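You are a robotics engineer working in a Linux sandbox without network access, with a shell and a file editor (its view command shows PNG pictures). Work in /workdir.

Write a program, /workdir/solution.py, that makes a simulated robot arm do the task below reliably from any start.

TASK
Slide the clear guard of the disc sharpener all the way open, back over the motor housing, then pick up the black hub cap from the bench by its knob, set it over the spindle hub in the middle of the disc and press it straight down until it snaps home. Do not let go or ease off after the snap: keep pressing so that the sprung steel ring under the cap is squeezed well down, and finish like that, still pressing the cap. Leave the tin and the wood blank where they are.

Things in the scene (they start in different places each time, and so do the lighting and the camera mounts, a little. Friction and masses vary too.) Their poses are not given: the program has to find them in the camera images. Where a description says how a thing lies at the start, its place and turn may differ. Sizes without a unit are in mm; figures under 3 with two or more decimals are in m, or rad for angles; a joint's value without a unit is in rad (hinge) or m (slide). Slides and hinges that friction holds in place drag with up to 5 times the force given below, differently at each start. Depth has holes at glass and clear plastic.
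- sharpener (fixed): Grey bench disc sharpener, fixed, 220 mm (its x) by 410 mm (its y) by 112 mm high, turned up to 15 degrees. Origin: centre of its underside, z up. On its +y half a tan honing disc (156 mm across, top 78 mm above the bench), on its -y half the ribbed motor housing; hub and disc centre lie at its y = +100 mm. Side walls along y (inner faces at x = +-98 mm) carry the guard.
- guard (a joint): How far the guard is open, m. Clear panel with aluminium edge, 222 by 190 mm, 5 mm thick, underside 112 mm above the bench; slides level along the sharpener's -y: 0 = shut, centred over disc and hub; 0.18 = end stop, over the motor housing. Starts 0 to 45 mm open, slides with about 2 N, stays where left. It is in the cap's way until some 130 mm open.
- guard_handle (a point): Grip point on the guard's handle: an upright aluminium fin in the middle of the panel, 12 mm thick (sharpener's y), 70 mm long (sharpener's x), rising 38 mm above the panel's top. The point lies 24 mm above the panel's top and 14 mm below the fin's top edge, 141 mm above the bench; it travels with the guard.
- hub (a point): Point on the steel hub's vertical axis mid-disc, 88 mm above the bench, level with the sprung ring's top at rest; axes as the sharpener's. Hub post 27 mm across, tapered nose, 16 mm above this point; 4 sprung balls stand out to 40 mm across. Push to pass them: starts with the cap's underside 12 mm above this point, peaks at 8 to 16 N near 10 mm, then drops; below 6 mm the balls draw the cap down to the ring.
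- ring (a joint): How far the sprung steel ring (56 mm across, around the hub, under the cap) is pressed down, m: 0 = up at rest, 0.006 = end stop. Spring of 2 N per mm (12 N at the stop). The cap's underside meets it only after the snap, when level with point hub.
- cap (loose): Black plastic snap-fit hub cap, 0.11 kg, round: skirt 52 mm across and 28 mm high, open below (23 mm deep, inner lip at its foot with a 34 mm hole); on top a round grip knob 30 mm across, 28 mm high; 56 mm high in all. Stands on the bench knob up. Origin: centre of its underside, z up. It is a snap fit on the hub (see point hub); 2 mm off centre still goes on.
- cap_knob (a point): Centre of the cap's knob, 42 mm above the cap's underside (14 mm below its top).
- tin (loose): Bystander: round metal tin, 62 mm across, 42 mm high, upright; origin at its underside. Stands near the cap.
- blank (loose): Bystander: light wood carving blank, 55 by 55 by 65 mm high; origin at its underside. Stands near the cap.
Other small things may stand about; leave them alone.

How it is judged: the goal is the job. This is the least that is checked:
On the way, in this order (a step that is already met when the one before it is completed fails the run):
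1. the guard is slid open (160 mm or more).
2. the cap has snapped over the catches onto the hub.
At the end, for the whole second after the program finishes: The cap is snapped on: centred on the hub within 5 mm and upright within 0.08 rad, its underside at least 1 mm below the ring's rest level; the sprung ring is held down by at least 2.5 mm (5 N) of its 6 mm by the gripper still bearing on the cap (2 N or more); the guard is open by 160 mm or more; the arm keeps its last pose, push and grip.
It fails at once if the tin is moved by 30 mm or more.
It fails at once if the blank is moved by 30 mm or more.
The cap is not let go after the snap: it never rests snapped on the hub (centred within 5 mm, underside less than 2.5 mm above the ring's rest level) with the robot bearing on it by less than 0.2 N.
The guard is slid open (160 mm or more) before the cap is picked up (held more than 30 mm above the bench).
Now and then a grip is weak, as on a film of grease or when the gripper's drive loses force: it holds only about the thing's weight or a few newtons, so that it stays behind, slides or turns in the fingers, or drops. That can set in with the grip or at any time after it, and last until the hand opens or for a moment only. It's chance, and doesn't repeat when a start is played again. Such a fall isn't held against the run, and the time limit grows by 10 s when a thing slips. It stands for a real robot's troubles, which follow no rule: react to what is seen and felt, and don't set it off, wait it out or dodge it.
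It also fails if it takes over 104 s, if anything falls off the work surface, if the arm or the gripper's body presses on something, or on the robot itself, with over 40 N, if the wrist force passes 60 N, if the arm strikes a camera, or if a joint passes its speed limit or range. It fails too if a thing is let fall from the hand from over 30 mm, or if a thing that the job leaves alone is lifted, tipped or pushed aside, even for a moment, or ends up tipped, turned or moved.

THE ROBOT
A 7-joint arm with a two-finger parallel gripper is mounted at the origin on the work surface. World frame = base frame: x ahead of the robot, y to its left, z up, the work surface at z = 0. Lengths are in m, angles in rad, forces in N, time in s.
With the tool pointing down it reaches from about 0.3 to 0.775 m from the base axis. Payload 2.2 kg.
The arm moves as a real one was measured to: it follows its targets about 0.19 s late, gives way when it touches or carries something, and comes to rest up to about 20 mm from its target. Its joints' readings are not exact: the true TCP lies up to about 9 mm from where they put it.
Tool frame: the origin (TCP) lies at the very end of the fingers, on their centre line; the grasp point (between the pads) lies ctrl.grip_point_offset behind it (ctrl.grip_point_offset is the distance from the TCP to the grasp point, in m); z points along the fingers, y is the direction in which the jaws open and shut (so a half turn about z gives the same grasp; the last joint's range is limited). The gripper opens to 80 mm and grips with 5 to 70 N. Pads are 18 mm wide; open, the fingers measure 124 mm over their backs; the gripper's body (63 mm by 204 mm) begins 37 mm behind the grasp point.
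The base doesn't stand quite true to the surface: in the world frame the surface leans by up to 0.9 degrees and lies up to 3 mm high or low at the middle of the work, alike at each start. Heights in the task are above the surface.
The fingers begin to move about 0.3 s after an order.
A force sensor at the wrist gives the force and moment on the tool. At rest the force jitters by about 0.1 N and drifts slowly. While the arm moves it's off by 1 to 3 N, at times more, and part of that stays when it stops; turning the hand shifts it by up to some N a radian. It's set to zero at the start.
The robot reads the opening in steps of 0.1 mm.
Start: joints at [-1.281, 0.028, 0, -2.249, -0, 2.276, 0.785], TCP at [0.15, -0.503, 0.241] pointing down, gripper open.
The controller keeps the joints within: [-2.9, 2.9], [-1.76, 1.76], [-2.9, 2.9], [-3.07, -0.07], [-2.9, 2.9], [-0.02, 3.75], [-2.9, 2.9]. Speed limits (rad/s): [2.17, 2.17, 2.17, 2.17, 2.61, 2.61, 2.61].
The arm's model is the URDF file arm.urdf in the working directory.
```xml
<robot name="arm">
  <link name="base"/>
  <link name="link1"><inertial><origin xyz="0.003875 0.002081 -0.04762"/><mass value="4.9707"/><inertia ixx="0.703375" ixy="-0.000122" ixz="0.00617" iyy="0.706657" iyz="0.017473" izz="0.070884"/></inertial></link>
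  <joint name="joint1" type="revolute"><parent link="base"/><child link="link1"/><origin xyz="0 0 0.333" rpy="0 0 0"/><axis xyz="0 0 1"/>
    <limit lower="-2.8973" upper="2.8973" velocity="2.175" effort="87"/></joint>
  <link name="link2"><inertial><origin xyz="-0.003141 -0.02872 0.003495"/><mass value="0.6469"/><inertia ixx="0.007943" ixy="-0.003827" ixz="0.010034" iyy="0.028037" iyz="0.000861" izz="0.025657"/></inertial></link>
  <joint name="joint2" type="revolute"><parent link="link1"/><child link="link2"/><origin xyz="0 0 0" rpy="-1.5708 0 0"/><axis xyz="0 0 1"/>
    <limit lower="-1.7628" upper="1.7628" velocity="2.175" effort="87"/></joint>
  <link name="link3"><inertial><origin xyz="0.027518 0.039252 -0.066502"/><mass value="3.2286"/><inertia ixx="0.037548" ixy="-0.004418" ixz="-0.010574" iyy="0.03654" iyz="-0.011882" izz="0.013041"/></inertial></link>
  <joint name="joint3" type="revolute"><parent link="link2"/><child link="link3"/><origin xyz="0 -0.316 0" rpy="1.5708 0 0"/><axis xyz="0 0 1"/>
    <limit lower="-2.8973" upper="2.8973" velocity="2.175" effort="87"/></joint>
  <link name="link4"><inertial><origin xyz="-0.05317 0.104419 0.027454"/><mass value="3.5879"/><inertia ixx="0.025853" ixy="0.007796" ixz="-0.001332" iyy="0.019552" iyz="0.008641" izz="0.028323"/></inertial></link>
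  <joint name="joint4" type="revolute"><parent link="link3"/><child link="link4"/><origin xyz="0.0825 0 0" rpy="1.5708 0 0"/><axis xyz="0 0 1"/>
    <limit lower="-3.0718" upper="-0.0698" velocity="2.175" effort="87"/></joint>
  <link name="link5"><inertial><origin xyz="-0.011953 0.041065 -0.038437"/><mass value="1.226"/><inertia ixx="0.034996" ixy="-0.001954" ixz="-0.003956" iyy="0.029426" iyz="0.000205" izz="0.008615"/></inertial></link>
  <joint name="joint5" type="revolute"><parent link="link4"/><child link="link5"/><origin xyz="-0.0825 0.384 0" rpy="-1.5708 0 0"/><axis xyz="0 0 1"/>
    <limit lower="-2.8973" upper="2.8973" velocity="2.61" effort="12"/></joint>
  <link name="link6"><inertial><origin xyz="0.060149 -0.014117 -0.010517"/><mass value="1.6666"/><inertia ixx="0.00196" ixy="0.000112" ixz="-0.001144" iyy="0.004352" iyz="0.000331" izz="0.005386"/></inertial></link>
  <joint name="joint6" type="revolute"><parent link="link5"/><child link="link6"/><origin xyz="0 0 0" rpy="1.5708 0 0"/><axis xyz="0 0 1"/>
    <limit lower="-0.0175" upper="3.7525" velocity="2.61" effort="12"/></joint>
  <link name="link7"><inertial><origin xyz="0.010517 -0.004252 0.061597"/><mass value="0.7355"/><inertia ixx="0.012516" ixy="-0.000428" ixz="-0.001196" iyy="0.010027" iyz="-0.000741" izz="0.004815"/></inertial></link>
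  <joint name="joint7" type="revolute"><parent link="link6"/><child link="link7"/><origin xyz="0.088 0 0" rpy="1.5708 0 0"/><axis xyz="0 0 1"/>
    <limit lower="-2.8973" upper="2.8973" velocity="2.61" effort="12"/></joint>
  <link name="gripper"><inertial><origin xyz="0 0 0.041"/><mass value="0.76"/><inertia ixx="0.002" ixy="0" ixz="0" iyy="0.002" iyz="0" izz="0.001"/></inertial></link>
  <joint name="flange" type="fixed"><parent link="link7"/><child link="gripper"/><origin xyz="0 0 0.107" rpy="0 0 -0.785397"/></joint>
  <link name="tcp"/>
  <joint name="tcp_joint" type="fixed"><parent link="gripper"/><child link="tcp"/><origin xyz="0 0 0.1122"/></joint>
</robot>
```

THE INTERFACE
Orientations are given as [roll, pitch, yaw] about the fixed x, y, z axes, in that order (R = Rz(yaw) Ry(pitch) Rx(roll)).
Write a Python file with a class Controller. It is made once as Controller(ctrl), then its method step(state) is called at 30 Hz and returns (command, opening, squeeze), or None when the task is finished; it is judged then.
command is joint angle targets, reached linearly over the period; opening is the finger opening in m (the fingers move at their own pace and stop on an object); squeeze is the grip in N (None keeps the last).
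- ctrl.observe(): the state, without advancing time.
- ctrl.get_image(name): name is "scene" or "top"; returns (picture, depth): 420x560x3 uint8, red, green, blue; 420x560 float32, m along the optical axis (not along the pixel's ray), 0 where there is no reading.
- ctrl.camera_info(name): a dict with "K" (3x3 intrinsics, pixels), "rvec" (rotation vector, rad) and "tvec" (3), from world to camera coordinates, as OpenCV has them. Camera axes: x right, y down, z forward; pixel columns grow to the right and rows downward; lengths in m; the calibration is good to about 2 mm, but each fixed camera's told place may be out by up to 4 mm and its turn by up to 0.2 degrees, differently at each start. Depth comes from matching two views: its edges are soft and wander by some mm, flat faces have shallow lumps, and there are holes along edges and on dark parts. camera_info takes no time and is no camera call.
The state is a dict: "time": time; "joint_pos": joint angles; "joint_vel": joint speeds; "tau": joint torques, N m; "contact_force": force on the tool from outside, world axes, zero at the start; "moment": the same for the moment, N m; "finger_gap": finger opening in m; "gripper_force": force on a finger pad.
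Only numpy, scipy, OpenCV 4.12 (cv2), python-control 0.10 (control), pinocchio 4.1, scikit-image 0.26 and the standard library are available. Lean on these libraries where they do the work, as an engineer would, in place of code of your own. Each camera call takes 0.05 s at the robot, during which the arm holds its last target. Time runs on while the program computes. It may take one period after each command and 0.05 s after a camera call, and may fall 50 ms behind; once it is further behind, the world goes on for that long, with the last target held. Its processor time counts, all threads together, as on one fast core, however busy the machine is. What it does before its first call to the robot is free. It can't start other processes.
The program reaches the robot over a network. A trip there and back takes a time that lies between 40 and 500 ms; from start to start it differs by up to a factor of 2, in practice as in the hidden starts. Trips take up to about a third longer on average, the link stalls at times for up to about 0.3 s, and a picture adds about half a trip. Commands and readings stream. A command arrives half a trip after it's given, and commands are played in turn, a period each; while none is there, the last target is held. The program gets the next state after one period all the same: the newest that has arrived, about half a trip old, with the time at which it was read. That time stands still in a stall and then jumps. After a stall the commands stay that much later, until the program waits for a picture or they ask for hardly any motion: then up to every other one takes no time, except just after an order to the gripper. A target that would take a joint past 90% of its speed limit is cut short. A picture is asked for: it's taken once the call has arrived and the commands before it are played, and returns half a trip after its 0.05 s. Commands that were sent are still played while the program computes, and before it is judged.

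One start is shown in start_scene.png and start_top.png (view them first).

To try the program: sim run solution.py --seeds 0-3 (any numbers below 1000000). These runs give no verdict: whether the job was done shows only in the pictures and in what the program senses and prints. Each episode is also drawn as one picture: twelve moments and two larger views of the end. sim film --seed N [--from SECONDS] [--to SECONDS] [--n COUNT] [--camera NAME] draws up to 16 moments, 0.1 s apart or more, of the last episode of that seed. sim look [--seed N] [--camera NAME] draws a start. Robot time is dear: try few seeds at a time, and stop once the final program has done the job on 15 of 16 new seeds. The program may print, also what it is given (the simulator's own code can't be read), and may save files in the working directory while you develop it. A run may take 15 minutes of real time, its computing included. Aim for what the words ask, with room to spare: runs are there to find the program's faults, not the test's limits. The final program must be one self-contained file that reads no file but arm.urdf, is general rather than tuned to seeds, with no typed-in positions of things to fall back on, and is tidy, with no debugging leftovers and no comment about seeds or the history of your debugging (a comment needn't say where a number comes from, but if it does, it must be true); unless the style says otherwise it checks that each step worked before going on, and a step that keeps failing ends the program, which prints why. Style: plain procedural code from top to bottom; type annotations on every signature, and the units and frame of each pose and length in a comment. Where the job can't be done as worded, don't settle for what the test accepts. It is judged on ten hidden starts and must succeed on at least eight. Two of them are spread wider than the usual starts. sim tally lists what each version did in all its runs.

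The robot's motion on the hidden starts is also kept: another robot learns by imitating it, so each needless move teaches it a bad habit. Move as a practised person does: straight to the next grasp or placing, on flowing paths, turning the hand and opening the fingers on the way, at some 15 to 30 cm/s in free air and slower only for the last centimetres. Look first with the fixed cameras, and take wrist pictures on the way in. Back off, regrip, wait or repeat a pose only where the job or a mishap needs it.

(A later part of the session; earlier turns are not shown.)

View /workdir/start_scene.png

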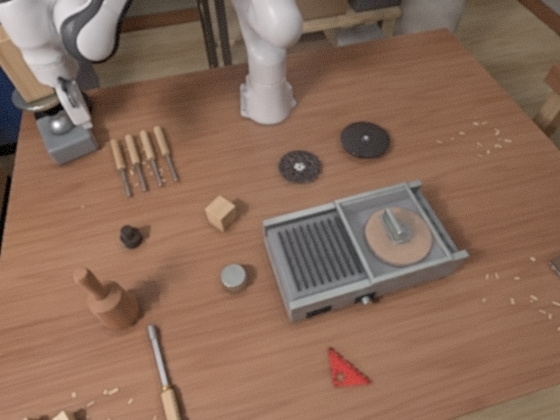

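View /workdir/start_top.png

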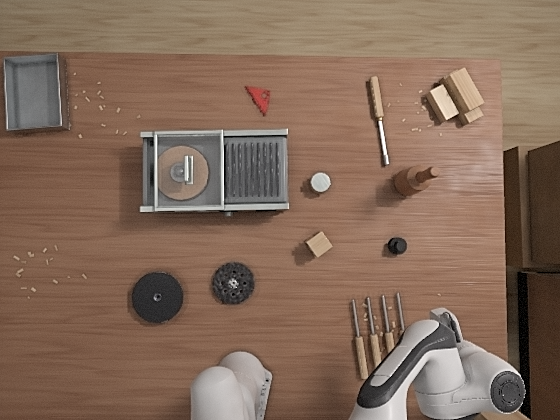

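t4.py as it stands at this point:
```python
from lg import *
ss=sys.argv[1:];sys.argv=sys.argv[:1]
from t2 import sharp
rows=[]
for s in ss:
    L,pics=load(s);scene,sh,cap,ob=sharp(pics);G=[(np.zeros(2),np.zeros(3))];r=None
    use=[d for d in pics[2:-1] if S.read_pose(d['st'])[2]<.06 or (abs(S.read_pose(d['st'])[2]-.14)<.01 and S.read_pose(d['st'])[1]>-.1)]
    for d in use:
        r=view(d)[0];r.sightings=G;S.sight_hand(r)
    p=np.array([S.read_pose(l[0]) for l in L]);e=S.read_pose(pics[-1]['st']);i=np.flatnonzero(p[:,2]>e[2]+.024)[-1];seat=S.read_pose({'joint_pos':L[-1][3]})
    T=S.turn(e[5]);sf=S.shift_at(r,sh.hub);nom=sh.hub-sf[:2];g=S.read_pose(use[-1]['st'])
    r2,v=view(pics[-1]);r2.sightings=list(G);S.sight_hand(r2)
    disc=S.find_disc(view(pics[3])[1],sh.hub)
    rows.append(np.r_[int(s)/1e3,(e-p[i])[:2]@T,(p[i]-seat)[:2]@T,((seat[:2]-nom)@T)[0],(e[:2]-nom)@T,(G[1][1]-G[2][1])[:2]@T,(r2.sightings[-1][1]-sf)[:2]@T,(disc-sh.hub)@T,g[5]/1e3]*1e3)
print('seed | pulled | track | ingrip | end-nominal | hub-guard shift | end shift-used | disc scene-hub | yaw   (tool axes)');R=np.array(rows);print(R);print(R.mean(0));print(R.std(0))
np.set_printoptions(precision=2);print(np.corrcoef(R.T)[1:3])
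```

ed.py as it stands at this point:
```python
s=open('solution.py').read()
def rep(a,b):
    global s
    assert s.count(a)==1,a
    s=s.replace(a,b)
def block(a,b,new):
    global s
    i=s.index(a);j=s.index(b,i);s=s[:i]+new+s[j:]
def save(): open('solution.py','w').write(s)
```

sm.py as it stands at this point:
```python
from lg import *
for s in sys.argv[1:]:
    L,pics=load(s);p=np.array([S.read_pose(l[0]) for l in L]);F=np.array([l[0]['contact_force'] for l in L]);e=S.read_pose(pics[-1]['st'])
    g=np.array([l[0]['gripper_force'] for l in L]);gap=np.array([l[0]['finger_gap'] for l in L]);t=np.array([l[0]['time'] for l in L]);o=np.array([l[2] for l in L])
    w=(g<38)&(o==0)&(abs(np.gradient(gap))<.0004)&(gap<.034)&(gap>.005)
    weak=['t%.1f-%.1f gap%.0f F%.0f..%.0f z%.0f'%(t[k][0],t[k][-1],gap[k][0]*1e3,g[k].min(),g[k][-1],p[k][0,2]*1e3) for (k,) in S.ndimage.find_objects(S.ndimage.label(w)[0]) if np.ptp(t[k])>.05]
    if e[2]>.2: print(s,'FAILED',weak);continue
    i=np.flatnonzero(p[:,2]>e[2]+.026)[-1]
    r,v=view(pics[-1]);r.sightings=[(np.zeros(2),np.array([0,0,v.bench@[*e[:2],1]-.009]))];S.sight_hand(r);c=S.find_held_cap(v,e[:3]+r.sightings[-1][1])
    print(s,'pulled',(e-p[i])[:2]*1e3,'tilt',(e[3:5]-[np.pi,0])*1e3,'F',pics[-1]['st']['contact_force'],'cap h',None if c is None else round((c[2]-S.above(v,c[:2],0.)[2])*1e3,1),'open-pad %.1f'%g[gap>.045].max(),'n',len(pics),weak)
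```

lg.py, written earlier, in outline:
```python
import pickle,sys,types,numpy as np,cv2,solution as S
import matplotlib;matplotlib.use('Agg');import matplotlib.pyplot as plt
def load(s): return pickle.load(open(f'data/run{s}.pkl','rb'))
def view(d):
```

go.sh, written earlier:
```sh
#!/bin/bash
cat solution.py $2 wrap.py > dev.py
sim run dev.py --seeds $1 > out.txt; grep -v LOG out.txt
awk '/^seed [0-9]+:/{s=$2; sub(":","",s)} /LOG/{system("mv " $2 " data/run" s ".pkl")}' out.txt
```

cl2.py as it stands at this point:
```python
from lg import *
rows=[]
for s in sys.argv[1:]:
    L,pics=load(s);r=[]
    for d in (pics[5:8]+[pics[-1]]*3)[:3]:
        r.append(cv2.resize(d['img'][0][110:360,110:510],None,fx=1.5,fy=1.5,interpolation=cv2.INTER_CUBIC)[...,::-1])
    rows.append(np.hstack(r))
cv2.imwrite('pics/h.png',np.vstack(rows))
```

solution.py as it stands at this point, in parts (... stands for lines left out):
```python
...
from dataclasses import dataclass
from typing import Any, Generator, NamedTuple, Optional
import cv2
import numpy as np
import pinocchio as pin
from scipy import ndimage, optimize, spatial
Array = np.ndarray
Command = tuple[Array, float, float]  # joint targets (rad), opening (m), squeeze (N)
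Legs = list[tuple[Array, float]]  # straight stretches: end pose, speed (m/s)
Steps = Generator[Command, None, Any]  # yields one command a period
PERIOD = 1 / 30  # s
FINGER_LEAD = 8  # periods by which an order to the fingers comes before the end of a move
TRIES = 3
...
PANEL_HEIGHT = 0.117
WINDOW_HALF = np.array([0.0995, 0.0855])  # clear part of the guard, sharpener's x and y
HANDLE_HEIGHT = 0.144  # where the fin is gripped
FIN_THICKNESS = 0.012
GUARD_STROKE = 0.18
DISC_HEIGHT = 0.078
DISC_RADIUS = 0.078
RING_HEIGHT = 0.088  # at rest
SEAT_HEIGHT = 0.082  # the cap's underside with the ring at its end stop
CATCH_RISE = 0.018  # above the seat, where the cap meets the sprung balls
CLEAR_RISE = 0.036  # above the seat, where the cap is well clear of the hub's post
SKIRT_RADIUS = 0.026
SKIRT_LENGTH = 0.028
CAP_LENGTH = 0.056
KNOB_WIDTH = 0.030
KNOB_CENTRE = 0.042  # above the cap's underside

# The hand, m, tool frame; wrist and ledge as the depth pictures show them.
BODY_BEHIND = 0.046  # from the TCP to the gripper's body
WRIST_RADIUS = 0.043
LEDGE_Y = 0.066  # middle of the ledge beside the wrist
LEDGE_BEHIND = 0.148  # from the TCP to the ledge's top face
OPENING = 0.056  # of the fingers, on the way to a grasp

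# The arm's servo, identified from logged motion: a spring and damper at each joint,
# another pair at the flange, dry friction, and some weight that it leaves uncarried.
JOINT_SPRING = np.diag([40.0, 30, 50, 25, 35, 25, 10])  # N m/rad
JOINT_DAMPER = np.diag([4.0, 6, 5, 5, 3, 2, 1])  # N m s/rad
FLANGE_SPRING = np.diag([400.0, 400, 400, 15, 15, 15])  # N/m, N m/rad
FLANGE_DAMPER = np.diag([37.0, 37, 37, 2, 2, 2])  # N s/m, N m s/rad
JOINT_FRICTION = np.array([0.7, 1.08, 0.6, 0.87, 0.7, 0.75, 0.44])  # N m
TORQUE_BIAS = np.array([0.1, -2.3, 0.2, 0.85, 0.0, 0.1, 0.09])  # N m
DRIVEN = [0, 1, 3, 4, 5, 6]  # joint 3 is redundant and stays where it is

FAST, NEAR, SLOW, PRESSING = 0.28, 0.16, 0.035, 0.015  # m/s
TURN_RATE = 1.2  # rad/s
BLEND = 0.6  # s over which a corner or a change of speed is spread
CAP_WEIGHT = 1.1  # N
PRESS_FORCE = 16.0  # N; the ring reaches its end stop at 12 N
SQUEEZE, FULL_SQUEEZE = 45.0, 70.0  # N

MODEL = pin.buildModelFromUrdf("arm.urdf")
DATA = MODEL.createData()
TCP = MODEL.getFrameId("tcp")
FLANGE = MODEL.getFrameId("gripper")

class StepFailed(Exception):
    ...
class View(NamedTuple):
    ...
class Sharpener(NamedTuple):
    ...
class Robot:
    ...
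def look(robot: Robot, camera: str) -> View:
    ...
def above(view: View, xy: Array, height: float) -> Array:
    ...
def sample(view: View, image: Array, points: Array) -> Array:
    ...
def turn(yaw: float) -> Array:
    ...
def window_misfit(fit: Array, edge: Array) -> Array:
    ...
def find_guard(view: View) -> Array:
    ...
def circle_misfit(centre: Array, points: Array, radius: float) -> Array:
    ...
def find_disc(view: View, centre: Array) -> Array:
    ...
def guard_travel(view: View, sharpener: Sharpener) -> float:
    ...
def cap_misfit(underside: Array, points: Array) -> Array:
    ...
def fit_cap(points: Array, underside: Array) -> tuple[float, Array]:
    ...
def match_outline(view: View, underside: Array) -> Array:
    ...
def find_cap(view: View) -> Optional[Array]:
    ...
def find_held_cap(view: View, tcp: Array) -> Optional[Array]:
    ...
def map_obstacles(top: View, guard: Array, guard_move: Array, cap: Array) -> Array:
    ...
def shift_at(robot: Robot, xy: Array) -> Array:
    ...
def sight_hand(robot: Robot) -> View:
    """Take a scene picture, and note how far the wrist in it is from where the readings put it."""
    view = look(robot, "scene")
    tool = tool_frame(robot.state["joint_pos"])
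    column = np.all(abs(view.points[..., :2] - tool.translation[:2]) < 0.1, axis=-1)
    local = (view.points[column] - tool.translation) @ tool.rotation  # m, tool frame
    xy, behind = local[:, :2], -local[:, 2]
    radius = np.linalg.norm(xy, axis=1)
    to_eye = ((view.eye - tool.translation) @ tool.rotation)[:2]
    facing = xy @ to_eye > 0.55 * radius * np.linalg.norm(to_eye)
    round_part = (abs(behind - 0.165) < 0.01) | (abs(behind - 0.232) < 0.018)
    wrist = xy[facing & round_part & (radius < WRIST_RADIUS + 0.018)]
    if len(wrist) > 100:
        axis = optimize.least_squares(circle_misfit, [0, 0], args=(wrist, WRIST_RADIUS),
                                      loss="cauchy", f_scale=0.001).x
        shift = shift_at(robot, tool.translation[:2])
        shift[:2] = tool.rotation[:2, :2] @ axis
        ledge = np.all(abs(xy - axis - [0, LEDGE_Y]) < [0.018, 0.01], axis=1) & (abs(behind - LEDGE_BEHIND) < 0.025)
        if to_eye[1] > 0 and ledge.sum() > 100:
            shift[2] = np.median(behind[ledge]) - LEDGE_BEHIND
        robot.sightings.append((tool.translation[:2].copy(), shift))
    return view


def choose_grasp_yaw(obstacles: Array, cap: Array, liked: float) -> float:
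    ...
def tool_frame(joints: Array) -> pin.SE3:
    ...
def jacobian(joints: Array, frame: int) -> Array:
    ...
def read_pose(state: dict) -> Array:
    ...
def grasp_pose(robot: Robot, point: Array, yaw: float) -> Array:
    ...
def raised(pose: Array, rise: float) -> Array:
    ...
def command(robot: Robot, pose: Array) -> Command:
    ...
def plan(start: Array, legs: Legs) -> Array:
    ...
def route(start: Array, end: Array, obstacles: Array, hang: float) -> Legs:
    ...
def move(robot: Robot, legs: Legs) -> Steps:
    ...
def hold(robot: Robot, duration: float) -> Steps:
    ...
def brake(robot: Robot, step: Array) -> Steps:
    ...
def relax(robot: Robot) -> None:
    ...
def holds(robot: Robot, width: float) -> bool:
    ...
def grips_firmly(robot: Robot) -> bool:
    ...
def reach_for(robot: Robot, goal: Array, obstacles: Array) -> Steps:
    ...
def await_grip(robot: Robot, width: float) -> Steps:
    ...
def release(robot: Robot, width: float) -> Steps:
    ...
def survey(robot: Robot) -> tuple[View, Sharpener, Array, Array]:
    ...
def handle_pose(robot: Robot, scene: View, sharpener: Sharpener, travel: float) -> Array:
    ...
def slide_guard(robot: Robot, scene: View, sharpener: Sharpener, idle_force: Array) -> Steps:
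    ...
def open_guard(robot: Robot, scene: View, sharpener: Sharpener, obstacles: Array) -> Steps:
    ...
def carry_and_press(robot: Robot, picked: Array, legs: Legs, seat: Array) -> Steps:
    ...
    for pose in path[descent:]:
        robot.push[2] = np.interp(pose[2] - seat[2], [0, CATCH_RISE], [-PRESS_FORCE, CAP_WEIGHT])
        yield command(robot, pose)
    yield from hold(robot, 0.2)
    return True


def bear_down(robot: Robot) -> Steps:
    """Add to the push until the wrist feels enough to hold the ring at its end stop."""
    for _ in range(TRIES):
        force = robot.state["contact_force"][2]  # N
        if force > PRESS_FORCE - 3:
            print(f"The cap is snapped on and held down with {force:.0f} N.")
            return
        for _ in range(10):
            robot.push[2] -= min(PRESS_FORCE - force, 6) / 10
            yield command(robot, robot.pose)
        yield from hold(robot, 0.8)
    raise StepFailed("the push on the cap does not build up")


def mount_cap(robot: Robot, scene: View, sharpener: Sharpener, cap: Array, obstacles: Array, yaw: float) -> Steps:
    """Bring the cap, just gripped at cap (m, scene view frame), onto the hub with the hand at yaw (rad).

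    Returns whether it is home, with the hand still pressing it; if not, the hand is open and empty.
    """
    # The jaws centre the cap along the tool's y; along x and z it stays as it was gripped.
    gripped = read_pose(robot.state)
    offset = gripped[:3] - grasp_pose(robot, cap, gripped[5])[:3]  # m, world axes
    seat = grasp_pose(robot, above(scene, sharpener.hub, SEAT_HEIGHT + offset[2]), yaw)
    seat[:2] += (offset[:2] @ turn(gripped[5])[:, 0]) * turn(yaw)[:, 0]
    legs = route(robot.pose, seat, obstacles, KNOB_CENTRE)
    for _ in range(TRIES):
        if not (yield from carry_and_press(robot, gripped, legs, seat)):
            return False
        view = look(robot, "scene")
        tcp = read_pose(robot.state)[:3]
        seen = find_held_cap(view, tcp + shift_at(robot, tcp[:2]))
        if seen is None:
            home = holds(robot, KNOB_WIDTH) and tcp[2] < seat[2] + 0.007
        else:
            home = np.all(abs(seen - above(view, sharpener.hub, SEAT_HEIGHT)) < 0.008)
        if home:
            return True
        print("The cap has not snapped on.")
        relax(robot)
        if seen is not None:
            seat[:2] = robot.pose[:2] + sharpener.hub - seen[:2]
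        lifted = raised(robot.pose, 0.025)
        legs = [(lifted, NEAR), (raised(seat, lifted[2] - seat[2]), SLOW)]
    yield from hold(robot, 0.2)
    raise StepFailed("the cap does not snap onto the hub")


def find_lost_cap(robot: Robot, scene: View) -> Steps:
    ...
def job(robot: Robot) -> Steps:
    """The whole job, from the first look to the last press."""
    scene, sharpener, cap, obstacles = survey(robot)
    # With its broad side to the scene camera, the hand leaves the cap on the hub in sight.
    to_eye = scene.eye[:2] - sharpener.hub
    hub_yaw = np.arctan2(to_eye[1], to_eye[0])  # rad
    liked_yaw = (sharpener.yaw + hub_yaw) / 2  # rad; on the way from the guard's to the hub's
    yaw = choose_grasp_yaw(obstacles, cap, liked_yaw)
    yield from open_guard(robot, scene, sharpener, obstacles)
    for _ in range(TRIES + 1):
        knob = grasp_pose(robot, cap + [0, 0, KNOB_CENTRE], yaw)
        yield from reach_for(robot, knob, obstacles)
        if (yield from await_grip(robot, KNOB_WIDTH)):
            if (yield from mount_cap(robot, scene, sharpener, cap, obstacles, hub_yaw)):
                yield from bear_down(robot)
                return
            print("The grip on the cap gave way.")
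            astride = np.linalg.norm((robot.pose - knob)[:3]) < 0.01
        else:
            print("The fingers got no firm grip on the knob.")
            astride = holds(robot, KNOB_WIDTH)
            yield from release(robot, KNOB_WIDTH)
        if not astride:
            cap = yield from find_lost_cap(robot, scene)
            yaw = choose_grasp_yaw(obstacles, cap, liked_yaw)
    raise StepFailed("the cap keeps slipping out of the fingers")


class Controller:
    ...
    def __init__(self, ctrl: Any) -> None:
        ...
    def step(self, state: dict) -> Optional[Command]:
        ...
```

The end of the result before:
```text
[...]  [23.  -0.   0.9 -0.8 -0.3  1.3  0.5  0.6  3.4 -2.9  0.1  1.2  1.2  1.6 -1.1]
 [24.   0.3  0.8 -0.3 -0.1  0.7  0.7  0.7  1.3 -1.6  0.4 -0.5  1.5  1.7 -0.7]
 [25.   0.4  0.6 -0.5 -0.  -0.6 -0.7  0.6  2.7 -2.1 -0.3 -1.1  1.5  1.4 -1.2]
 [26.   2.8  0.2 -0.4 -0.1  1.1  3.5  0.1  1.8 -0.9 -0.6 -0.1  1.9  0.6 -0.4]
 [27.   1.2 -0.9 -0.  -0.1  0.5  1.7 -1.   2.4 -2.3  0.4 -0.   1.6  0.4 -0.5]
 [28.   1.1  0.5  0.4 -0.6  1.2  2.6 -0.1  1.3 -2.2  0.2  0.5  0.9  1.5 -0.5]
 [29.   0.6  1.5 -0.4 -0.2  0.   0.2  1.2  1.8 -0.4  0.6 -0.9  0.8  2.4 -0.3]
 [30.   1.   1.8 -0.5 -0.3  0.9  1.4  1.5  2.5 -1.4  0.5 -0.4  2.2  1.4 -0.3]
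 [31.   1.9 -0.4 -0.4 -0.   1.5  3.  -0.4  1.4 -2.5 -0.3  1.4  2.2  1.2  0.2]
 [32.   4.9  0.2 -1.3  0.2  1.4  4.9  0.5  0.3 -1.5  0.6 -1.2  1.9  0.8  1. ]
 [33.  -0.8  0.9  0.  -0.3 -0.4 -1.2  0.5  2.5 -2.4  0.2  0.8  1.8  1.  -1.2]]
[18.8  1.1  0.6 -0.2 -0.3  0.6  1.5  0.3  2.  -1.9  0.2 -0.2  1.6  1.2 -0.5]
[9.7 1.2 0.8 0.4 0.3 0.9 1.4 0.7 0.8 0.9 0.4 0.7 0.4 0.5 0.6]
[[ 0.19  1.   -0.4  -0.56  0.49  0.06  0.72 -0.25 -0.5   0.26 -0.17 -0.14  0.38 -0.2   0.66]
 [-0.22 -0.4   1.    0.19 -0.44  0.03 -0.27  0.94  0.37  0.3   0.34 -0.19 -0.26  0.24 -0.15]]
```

```bash
cd /workdir; sed -i 's|g\[5\]/1e3\]|(g[5]-np.arctan2(g[1],g[0]))/1e3]|' t4.py; cat >> t4.py <<'E'
a=R[:,-1];y=R[:,6]-R[:,5]
for m in (R[:,0]>0,R[:,0]!=32):
    A=np.c_[np.ones(len(a)),np.sin(a)][m];x=np.linalg.lstsq(A,y[m],rcond=None)[0];print('FIT',x,y[m].std(),(y[m]-A@x).std())
E
python3 t4.py $(seq 3 10) 13 16 17 $(seq 20 33) | grep FIT
python3 - <<'E'
from ed import *
rep("OPENING = 0.056","TIP_LEAN = 0.0015  # the fingertips lie this far anticlockwise (about the base) of where the wrist puts them\nOPENING = 0.056")
rep("        shift[:2] = tool.rotation[:2, :2] @ axis\n","        shift[:2] = tool.rotation[:2, :2] @ axis + TIP_LEAN * turn(robot.state[\"joint_pos\"][0])[:, 1]\n")
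rep("SQUEEZE, FULL_SQUEEZE = 45.0, 70.0  # N","SQUEEZE = 20.0  # N; light, so that the pads can give when the snap ends at the ring's stop\nFULL_SQUEEZE = 70.0  # N; for a grip that is felt to weaken")
block('''        view = look(robot, "scene")
        tcp =''','''        print("The cap has not''','''        home, seen = inspect_cap(robot, sharpener, seat)
        if not home:
            yield from hold(robot, 0.5)  # a cap that is a little off centre snaps late
            home, seen = inspect_cap(robot, sharpener, seat)
        if home:
            return True
''')
rep('''def bear_down(''','''def inspect_cap(robot: Robot, sharpener: Sharpener, seat: Array) -> tuple[bool, Optional[Array]]:
    """Whether the cap, pressed towards the pose seat, is home, and its underside centre (m, scene view frame)."""
    view = look(robot, "scene")
    tcp = read_pose(robot.state)[:3]  # m, world frame
    seen = find_held_cap(view, tcp + shift_at(robot, tcp[:2]))
    if seen is None:
        return holds(robot, KNOB_WIDTH) and tcp[2] < seat[2] + 0.007, None
    return bool(np.all(abs(seen - above(view, sharpener.hub, SEAT_HEIGHT)) < 0.008)), seen


def bear_down(''')
save()
E
./go.sh 32-39 | grep -v drawn; python3 sm.py $(seq 32 39); python3 - <<'E'
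from lg import *
for s in range(32,40):
    L,pics=load(s);F=np.array([l[0]['contact_force'][2] for l in L]);print(s,'raw peak %.0f'%F.max(),'end z - seat %.1f'%((S.read_pose(pics[-1]['st'])-S.read_pose({'joint_pos':L[-1][3]}))[2]*1e3),F[-26:])
E
```

```text
FIT [0.73 1.26] 1.0030450021737345 0.81236027631974
FIT [0.68 0.94] 0.8566145653742641 0.7492233232857775
seed 32: ran (21.37 s, 0.07 s of it while the program computed)
  peaks (forces smoothed over 0.04 s; joint_speed as a share of its limit): {'wrist_N': 21.1, 'joint_speed': 0.54}
  printed:
    The guard is 180 mm open.
    The grip on the cap gave way.
    The cap is snapped on and held down with 16 N.
seed 33: ran (18.03 s, 0.17 s of it while the program computed)
  peaks (forces smoothed over 0.04 s; joint_speed as a share of its limit): {'wrist_N': 22.64, 'joint_speed': 0.34}
  printed:
    The guard is 180 mm open.
    The cap is snapped on and held down with 14 N.
seed 34: ran (18.17 s, 0.1 s of it while the program computed)
  peaks (forces smoothed over 0.04 s; joint_speed as a share of its limit): {'wrist_N': 22.28, 'joint_speed': 0.36}
  printed:
    The guard is 179 mm open.
    The cap is snapped on and held down with 15 N.
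seed 35: ran (19.19 s, 0.08 s of it while the program computed)
  peaks (forces smoothed over 0.04 s; joint_speed as a share of its limit): {'wrist_N': 21.8, 'joint_speed': 0.35}
  printed:
    The guard is 180 mm open.
    The cap is snapped on and held down with 15 N.
seed 36: ran (18.09 s, 0.21 s of it while the program computed)
  peaks (forces smoothed over 0.04 s; joint_speed as a share of its limit): {'wrist_N': 19.54, 'joint_speed': 0.34}
  printed:
    The guard is 181 mm open.
    The cap is snapped on and held down with 14 N.
seed 37: ran (18.77 s, 0.12 s of it while the program computed)
  peaks (forces smoothed over 0.04 s; joint_speed as a share of its limit): {'wrist_N': 20.93, 'joint_speed': 0.35}
  printed:
    The guard is 180 mm open.
    The cap is snapped on and held down with 15 N.
seed 38: ran (17.35 s, 0.21 s of it while the program computed)
  peaks (forces smoothed over 0.04 s; joint_speed as a share of its limit): {'wrist_N': 21.58, 'joint_speed': 0.33}
  printed:
    The guard is 180 mm open.
    The cap is snapped on and held down with 16 N.
seed 39: ran (16.98 s, 0.21 s of it while the program computed)
  peaks (forces smoothed over 0.04 s; joint_speed as a share of its limit): {'wrist_N': 19.36, 'joint_speed': 0.33}
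  printed:
    The guard is 180 mm open.
    The cap is snapped on and held down with 16 N.
8 run
32 pulled [ 1.8 -0.2] tilt [ 3.7 -3.2] F [ 0.1 -0.7 15.9] cap h 80.0 open-pad 0.0 n 7 ['t5.4-7.0 gap12 F20..20 z143', 't11.4-12.4 gap30 F6..6 z39', 't14.3-19.5 gap30 F20..20 z39']
33 pulled [0.3 1. ] tilt [ 0.9 -0.4] F [-0.9  0.8 14.2] cap h 82.1 open-pad 0.0 n 6 ['t5.3-6.9 gap12 F20..20 z144', 't11.1-16.2 gap30 F20..20 z37']
34 pulled [0.3 1.6] tilt [ 2.8 -0.3] F [ 0.2  0.2 15.1] cap h 81.8 open-pad 0.0 n 6 ['t5.5-7.1 gap12 F20..20 z145', 't11.1-16.2 gap30 F20..20 z39']
35 pulled [0. 1.] tilt [-1.3 -1.6] F [-0.3  0.5 15.5] cap h 82.9 open-pad 0.0 n 6 ['t5.6-7.4 gap12 F20..20 z142', 't11.8-17.1 gap30 F20..20 z36']
36 pulled [0.1 1.5] tilt [-0.3  0.4] F [-0.6  1.  14.3] cap h 82.9 open-pad 0.0 n 6 ['t5.5-7.0 gap12 F20..20 z138', 't11.0-16.1 gap30 F20..20 z37']
37 pulled [ 0.2 -0.6] tilt [-1.8 -0.8] F [-1.4 -1.7 14.9] cap h 82.5 open-pad 0.0 n 6 ['t5.5-7.2 gap12 F20..20 z139', 't11.5-16.9 gap30 F20..20 z38']
38 pulled [0.8 0.9] tilt [ 2.1 -1.2] F [ 0.2  0.5 15.8] cap h 81.7 open-pad 0.0 n 6 ['t5.1-6.6 gap12 F20..20 z139', 't10.5-15.6 gap30 F20..20 z37']
39 pulled [0.5 2.4] tilt [ 2.4 -0.2] F [-1.2  0.2 16.2] cap h 81.9 open-pad 0.0 n 6 ['t5.3-6.9 gap12 F20..20 z137', 't10.4-15.2 gap30 F20..20 z40']
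32 raw peak 30 end z - seat -0.4 [ 9.2 10.  11.6 13.5 13.  12.9 12.7 11.8  9.   4.5 -1.1  2.6  4.3 29.9 11.6 14.5 14.1 13.6 14.2 14.5 14.9 15.2 15.5 15.8 15.8 15.8]
33 raw peak 33 end z - seat -3.1 [10.7 11.4 11.7 12.  12.6 13.6 14.7 14.  14.2 13.4 11.7  3.   1.8  1.3  7.6 32.7 12.9 14.7 14.4 14.  14.3 14.2 14.  14.1 14.2 14.3]
34 raw peak 25 end z - seat -0.9 [ 8.1  8.1  8.1 10.2 10.7 12.  11.5 11.6 11.3 11.8 11.3 11.8 11.7 10.   0.1  3.   0.6  5.8 24.7 12.3 11.2 14.4 13.4 13.5 13.7 13.9]
35 raw peak 34 end z - seat -0.3 [ 5.5  6.7  8.   8.3  8.6  8.8  9.3 10.8 11.4 11.8 12.3 12.9 12.7 12.1 10.9  9.8 -1.7  0.   7.7 34.3 11.  12.9 13.1 13.5 13.5 14. ]
36 raw peak 20 end z - seat -3.1 [ 7.3  7.   7.2  8.2  9.2 10.4 11.  11.3 11.1 10.4  8.9  1.4  2.4 -1.8  4.4 10.1 20.4 11.2 12.6 12.  12.3 12.9 12.9 13.2 13.9 14. ]
37 raw peak 36 end z - seat -2.0 [ 9.8 10.7 11.  11.7 12.  12.  12.  10.4  5.1  2.6 -0.8  4.4 36.2 13.5 11.2 13.1 13.5 13.3 13.6 14.1 14.3 14.6 14.8 15.  14.9 15. ]
38 raw peak 16 end z - seat 0.6 [11.8 11.3 10.8  8.2  3.8 -0.7 -2.8  5.2  8.8 10.9 10.1 13.7 13.2 13.  13.3 14.  14.2 14.8 15.4 15.4 15.8 15.8 15.8 16.1 15.9 15.9]
39 raw peak 33 end z - seat 0.2 [11.6 11.5 12.  11.3  9.6  2.9  2.7 -1.9  3.8 32.5 11.7 13.  12.4 12.7 13.4 13.8 14.5 14.9 15.5 15.7 15.8 16.  16.4 16.3 16.4 16.2]
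```

```bash
cd /workdir; python3 - <<'E'
from ed import *
import ed
rep("TIP_LEAN = 0.0015","TIP_LEAN = 0.001")
rep("FULL_SQUEEZE = 70.0","FULL_SQUEEZE = 45.0")
ed.s=ed.s.replace("FULL_SQUEEZE","TIGHT_SQUEEZE")
rep("PRESS_FORCE = 16.0  # N; the ring reaches its end stop at 12 N","RING_STOP_FORCE = 12.0  # N\nPRESS_FORCE = 17.0  # N")
rep("force > PRESS_FORCE - 3","force > RING_STOP_FORCE + 1")
save()
E
python3 -m pyflakes solution.py; for c in $(grep -oE '^[A-Z_]+' solution.py | sort -u); do [ $(grep -cw $c solution.py) -lt 2 ] && echo once $c; done; sim run solution.py --seeds 1000-1015
```

```text
once C
once L
once S
once U
seed 1000: ran (18.54 s, 0.09 s of it while the program computed)
  peaks (forces smoothed over 0.04 s; joint_speed as a share of its limit): {'wrist_N': 23.11, 'joint_speed': 0.34}
  printed:
    The guard is 180 mm open.
    The cap is snapped on and held down with 16 N.
seed 1001: ran (18.37 s, 0.12 s of it while the program computed)
  peaks (forces smoothed over 0.04 s; joint_speed as a share of its limit): {'wrist_N': 21.96, 'joint_speed': 0.37}
  printed:
    The guard is 181 mm open.
    The cap is snapped on and held down with 16 N.
seed 1002: ran (17.58 s, 0.06 s of it while the program computed)
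  peaks (forces smoothed over 0.04 s; joint_speed as a share of its limit): {'wrist_N': 20.83, 'joint_speed': 0.34}
  printed:
    The guard is 180 mm open.
    The cap is snapped on and held down with 16 N.
seed 1003: ran (17.62 s, 0.11 s of it while the program computed)
  peaks (forces smoothed over 0.04 s; joint_speed as a share of its limit): {'wrist_N': 25.29, 'joint_speed': 0.34}
  printed:
    The guard is 180 mm open.
    The cap is snapped on and held down with 15 N.
seed 1004: ran (19.39 s, 0.18 s of it while the program computed)
  peaks (forces smoothed over 0.04 s; joint_speed as a share of its limit): {'wrist_N': 24.08, 'joint_speed': 0.34}
  printed:
    The guard is 179 mm open.
    The cap is snapped on and held down with 16 N.
seed 1005: ran (17.42 s, 0.07 s of it while the program computed)
  peaks (forces smoothed over 0.04 s; joint_speed as a share of its limit): {'wrist_N': 22.04, 'joint_speed': 0.36}
  printed:
    The guard is 180 mm open.
    The cap is snapped on and held down with 16 N.
seed 1006: ran (17.81 s, 0.12 s of it while the program computed)
  peaks (forces smoothed over 0.04 s; joint_speed as a share of its limit): {'wrist_N': 20.26, 'joint_speed': 0.34}
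  printed:
    The guard is 180 mm open.
    The cap is snapped on and held down with 15 N.
seed 1007: ran (17.67 s, 0.07 s of it while the program computed)
  peaks (forces smoothed over 0.04 s; joint_speed as a share of its limit): {'wrist_N': 19.34, 'joint_speed': 0.43}
  printed:
    The guard is 180 mm open.
    The cap is snapped on and held down with 17 N.
seed 1008: ran (17.72 s, 0.15 s of it while the program computed)
  peaks (forces smoothed over 0.04 s; joint_speed as a share of its limit): {'wrist_N': 20.08, 'joint_speed': 0.49}
  printed:
    The guard is 180 mm open.
    The cap is snapped on and held down with 16 N.
seed 1009: ran (18.42 s, 0.14 s of it while the program computed)
  peaks (forces smoothed over 0.04 s; joint_speed as a share of its limit): {'wrist_N': 23.92, 'joint_speed': 0.34}
  printed:
    The guard is 181 mm open.
    The cap is snapped on and held down with 15 N.
seed 1010: ran (25.79 s, 0.21 s of it while the program computed)
  peaks (forces smoothed over 0.04 s; joint_speed as a share of its limit): {'wrist_N': 22.31, 'joint_speed': 0.35}
  printed:
    The guard is 179 mm open.
    The grip on the cap gave way.
    The grip on the cap gave way.
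    The grip on the cap gave way.
    The cap is snapped on and held down with 15 N.
seed 1011: ran (19.4 s, 0.16 s of it while the program computed)
  peaks (forces smoothed over 0.04 s; joint_speed as a share of its limit): {'wrist_N': 23.28, 'joint_speed': 0.34}
  printed:
    The guard is 181 mm open.
    The cap is snapped on and held down with 15 N.
seed 1012: ran (20.57 s, 0.13 s of it while the program computed)
  peaks (forces smoothed over 0.04 s; joint_speed as a share of its limit): {'wrist_N': 20.94, 'joint_speed': 0.39}
  printed:
    The guard is 179 mm open.
    The grip on the cap gave way.
    The cap is snapped on and held down with 16 N.
seed 1013: ran (16.47 s, 0.17 s of it while the program computed)
  peaks (forces smoothed over 0.04 s; joint_speed as a share of its limit): {'wrist_N': 21.48, 'joint_speed': 0.62}
  printed:
    The guard is 182 mm open.
    The cap is snapped on and held down with 17 N.
seed 1014: ran (18.47 s, 0.12 s of it while the program computed)
  peaks (forces smoothed over 0.04 s; joint_speed as a share of its limit): {'wrist_N': 19.16, 'joint_speed': 0.35}
  printed:
    The guard is 179 mm open.
    The cap is snapped on and held down with 17 N.
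seed 1015: ran (18.59 s, 0.08 s of it while the program computed)
  peaks (forces smoothed over 0.04 s; joint_speed as a share of its limit): {'wrist_N': 23.49, 'joint_speed': 0.37}
  printed:
    The guard is 181 mm open.
    The cap is snapped on and held down with 16 N.
seed 1000 drawn, picture: /workdir/pics/film_71_1000.png
seed 1001 drawn, picture: /workdir/pics/film_71_1001.png
seed 1002 drawn, picture: /workdir/pics/film_71_1002.png
seed 1003 drawn, picture: /workdir/pics/film_71_1003.png
seed 1004 drawn, picture: /workdir/pics/film_71_1004.png
seed 1005 drawn, picture: /workdir/pics/film_71_1005.png
seed 1006 drawn, picture: /workdir/pics/film_71_1006.png
seed 1007 drawn, picture: /workdir/pics/film_71_1007.png
seed 1008 drawn, picture: /workdir/pics/film_71_1008.png
seed 1009 drawn, picture: /workdir/pics/film_71_1009.png
seed 1010 drawn, picture: /workdir/pics/film_71_1010.png
seed 1011 drawn, picture: /workdir/pics/film_71_1011.png
seed 1012 drawn, picture: /workdir/pics/film_71_1012.png
seed 1013 drawn, picture: /workdir/pics/film_71_1013.png
seed 1014 drawn, picture: /workdir/pics/film_71_1014.png
seed 1015 drawn, picture: /workdir/pics/film_71_1015.png
16 run
```

```bash
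cd /workdir; python3 - <<'E'
import cv2,numpy as np
T=[]
for s in range(1000,1016):
    im=cv2.imread(f'pics/film_71_{s}.png');a=cv2.resize(im[:225,:300],(600,450),interpolation=cv2.INTER_CUBIC)[140:400,30:570];b=im[675:1125,600:][140:400,30:570]
    t=cv2.resize(np.vstack([a,b]),None,fx=.88,fy=.88);cv2.putText(t,str(s),(5,20),0,.7,(0,255,255),2);t[-3:]=255;t[:,-3:]=255;T.append(t)
cv2.imwrite('pics/h.png',np.vstack([np.hstack(T[i:i+4]) for i in range(0,16,4)]))
E
sim film --seed 1010 --from 9.5 --to 20 --n 16; ./go.sh 1010-1010; python3 - <<'E'
from lg import *
for s in [1010,*range(32,40)]:
    L,pics=load(s);g=np.array([l[0]['gripper_force'] for l in L if l[4][2]==S.CAP_WEIGHT]);print(s,len(g),np.sort(g)[:6],g.max().round(1))
E
```

View /workdir/pics/h.png

```text
picture: /workdir/pics/part_0_1010.png
seed 1010: ran (17.31 s, 0.2 s of it while the program computed)
  peaks (forces smoothed over 0.04 s; joint_speed as a share of its limit): {'wrist_N': 22.61, 'joint_speed': 0.35}
  printed:
    The guard is 179 mm open.
    The cap is snapped on and held down with 15 N.
seed 1010 drawn, picture: /workdir/pics/film_72_1010.png
1 run
1010 101 [20. 20. 20. 20. 20. 20.] 20.0
32 109 [19.9 19.9 19.9 19.9 19.9 19.9] 19.9
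33 104 [20. 20. 20. 20. 20. 20.] 20.0
34 102 [20. 20. 20. 20. 20. 20.] 20.0
35 110 [20. 20. 20. 20. 20. 20.] 20.0
36 103 [20. 20. 20. 20. 20. 20.] 20.0
37 112 [20. 20. 20. 20. 20. 20.] 20.0
38 103 [20. 20. 20. 20. 20. 20.] 20.0
39 93 [20. 20. 20. 20. 20. 20.] 20.0
```

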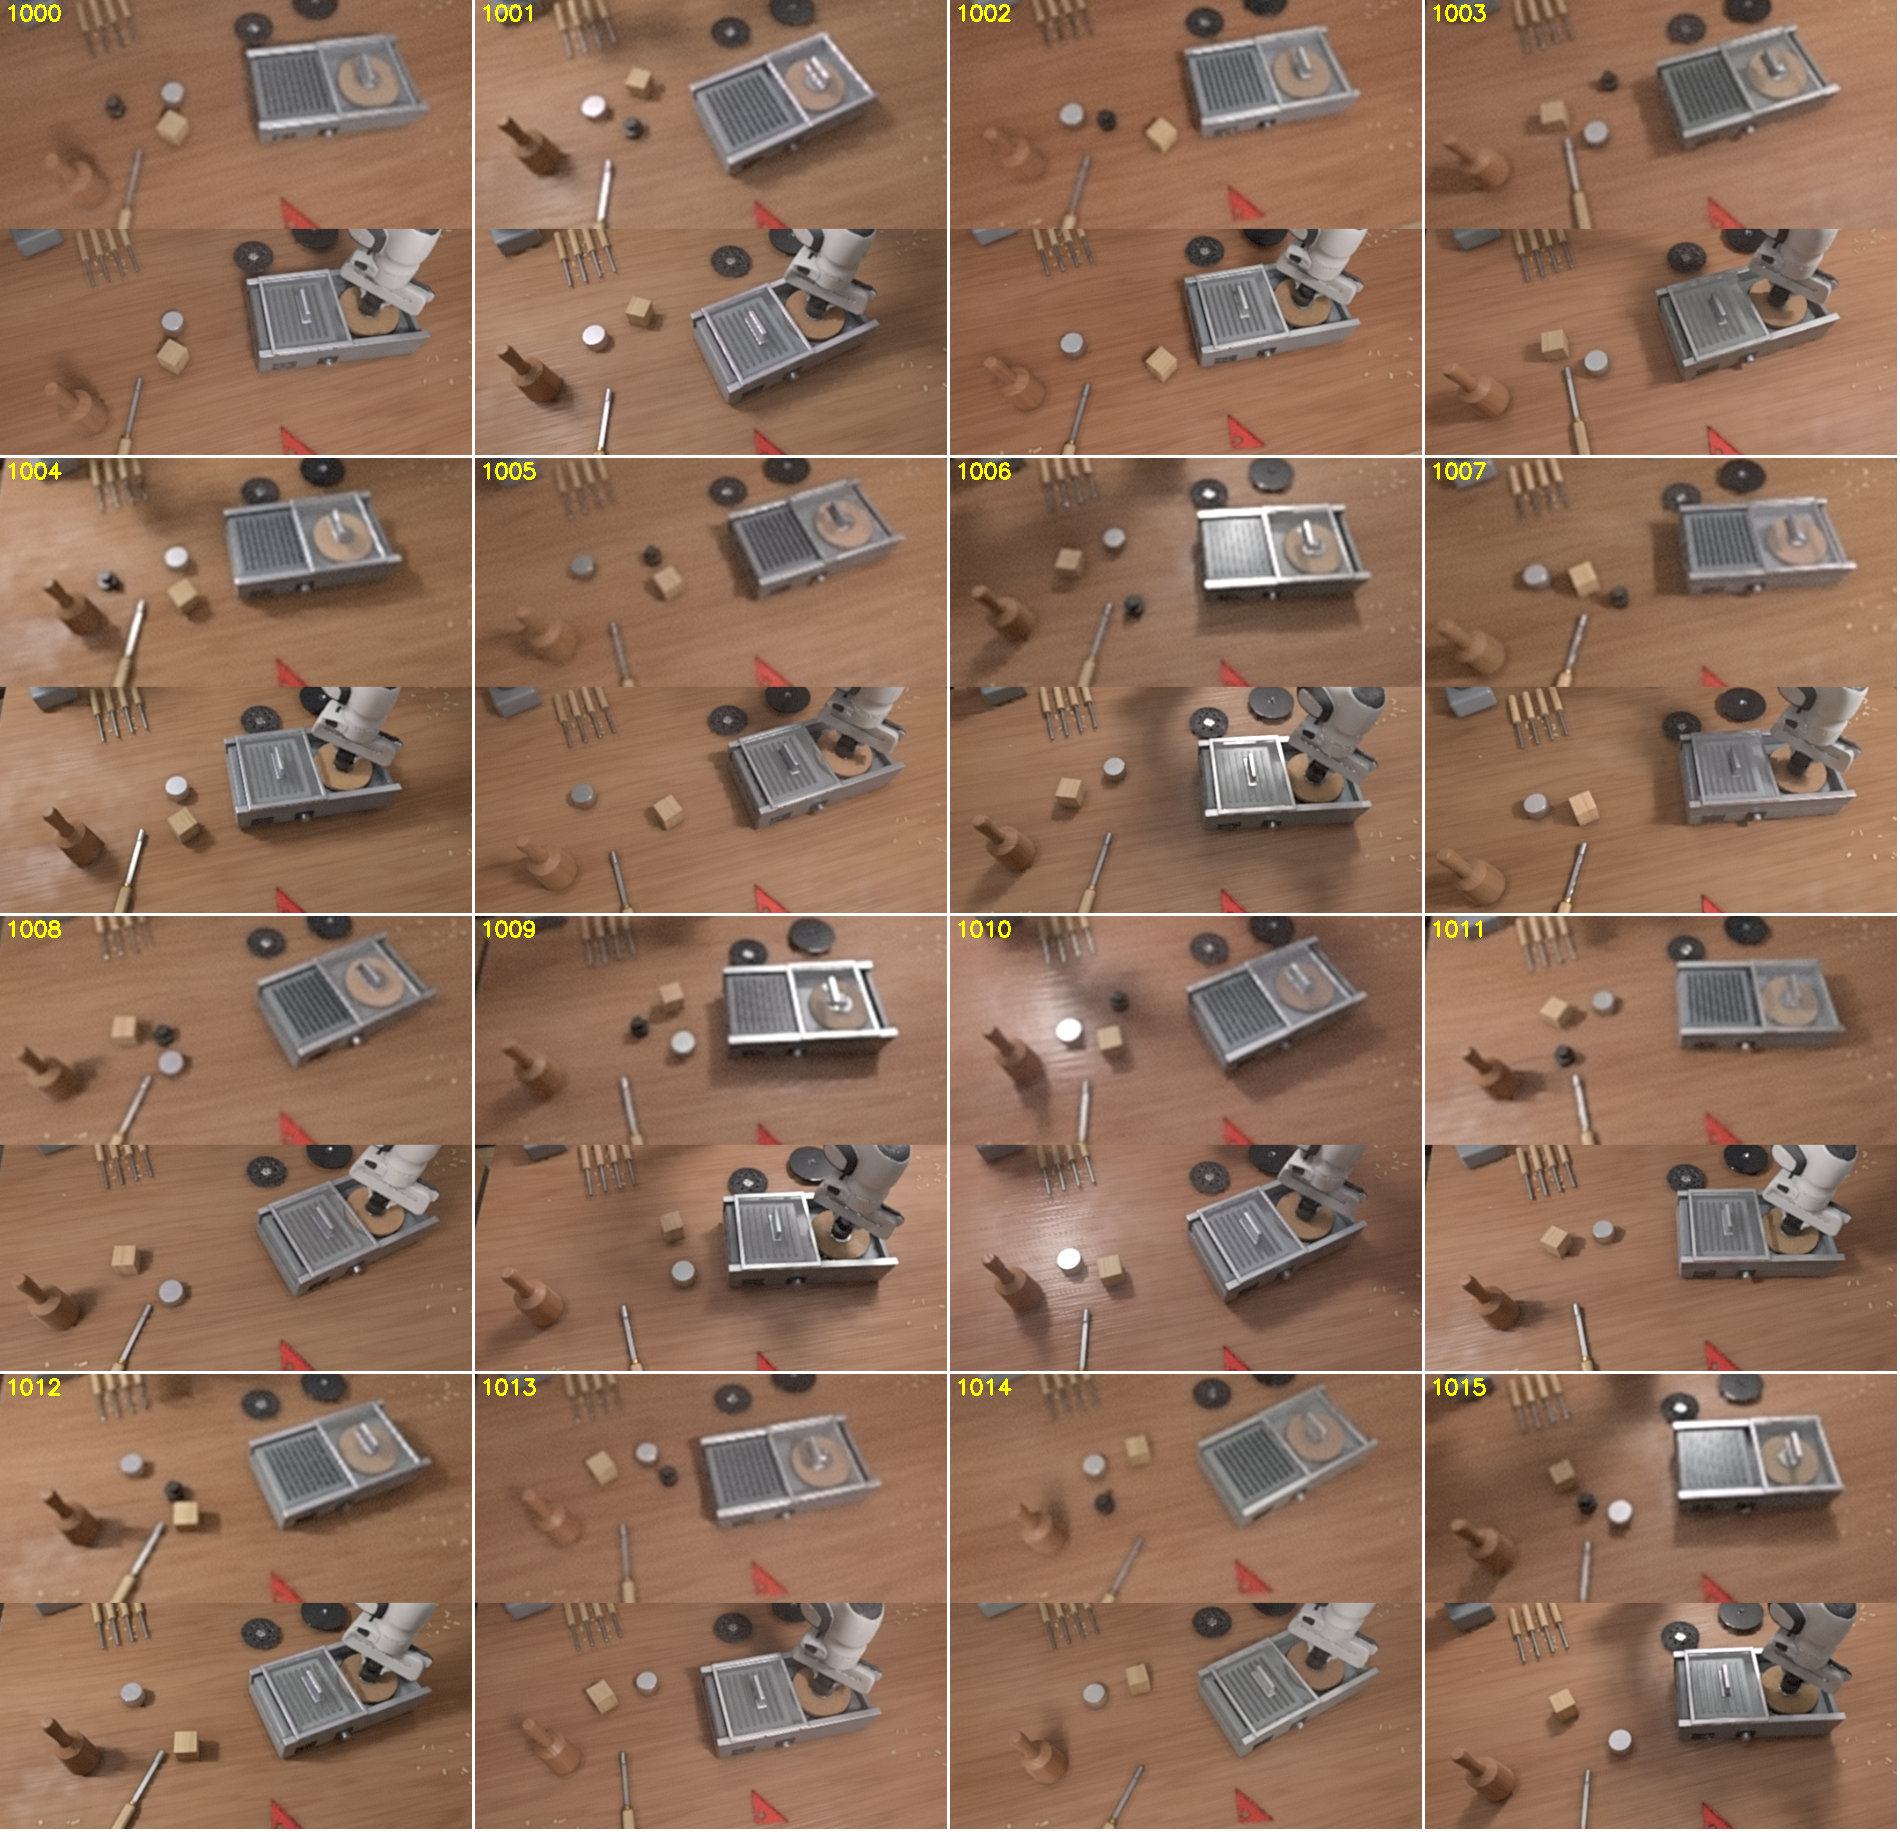

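```bash
cd /workdir; cp solution.py tested.py; python3 - <<'E'
from ed import *
rep("TRIES = 3\n","TRIES = 3\nCAP_GRIP_TRIES = 6\n")
rep("range(TRIES + 1)","range(CAP_GRIP_TRIES)")
save()
E
diff tested.py solution.py; mkdir -p dev; for f in *.py go.sh out.txt data; do [ $f != solution.py ] && mv $f dev/; done; rm -rf __pycache__; sim run solution.py --seeds 2000-2001; sim tally | tail -20; ls
```

```text
25a26
> CAP_GRIP_TRIES = 6
685c686
<     for _ in range(TRIES + 1):
---
>     for _ in range(CAP_GRIP_TRIES):
seed 2000: ran (18.12 s, 0.13 s of it while the program computed)
  peaks (forces smoothed over 0.04 s; joint_speed as a share of its limit): {'wrist_N': 20.19, 'joint_speed': 0.34}
  printed:
    The guard is 179 mm open.
    The cap is snapped on and held down with 17 N.
seed 2001: ran (17.34 s, 0.07 s of it while the program computed)
  peaks (forces smoothed over 0.04 s; joint_speed as a share of its limit): {'wrist_N': 22.29, 'joint_speed': 0.41}
  printed:
    The guard is 179 mm open.
    The cap is snapped on and held down with 15 N.
seed 2000 drawn, picture: /workdir/pics/film_74_2000.png
seed 2001 drawn, picture: /workdir/pics/film_74_2001.png
2 run
version 1, grab.py: 10 runs, on seeds 0-9; peak wrist force 0 N, highest fall 0 mm, largest shift of a thing to be left alone 0 mm
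version 2, ex1.py: 3 runs, on seeds 0-2; peak wrist force 2 N, highest fall 0 mm, largest shift of a thing to be left alone 0 mm
version 3, dev.py: 3 runs, on seeds 0-2; peak wrist force 32 N, highest fall 0 mm, largest shift of a thing to be left alone 0 mm
version 4, dev.py: 8 runs, on seeds 3-10; peak wrist force 30 N, highest fall 0 mm, largest shift of a thing to be left alone 0 mm
version 5, dev.py: 6 runs, on seeds 11-16; peak wrist force 32 N, highest fall 85 mm, largest shift of a thing to be left alone 0 mm
version 6, dev.py: 3 runs, on seeds 17-19; peak wrist force 26 N, highest fall 0 mm, largest shift of a thing to be left alone 0 mm
version 7, dev.py: 12 runs, on seeds 20-31; peak wrist force 30 N, highest fall 0 mm, largest shift of a thing to be left alone 0 mm
version 8, dev.py: 2 runs, on seeds 32-33; peak wrist force 32 N, highest fall 0 mm, largest shift of a thing to be left alone 0 mm
version 9, dev.py: 8 runs, on seeds 32-39; peak wrist force 23 N, highest fall 0 mm, largest shift of a thing to be left alone 0 mm
version 10, solution.py: 16 runs, on seeds 1000-1015; peak wrist force 25 N, highest fall 0 mm, largest shift of a thing to be left alone 0 mm
version 11, dev.py: 1 runs, on seeds 1010; peak wrist force 23 N, highest fall 0 mm, largest shift of a thing to be left alone 0 mm
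version 12, solution.py as it stands: 2 runs, on seeds 2000-2001; peak wrist force 22 N, highest fall 0 mm, largest shift of a thing to be left alone 0 mm
arm.urdf
dev
pics
solution.py
start_scene.png
start_top.png
```

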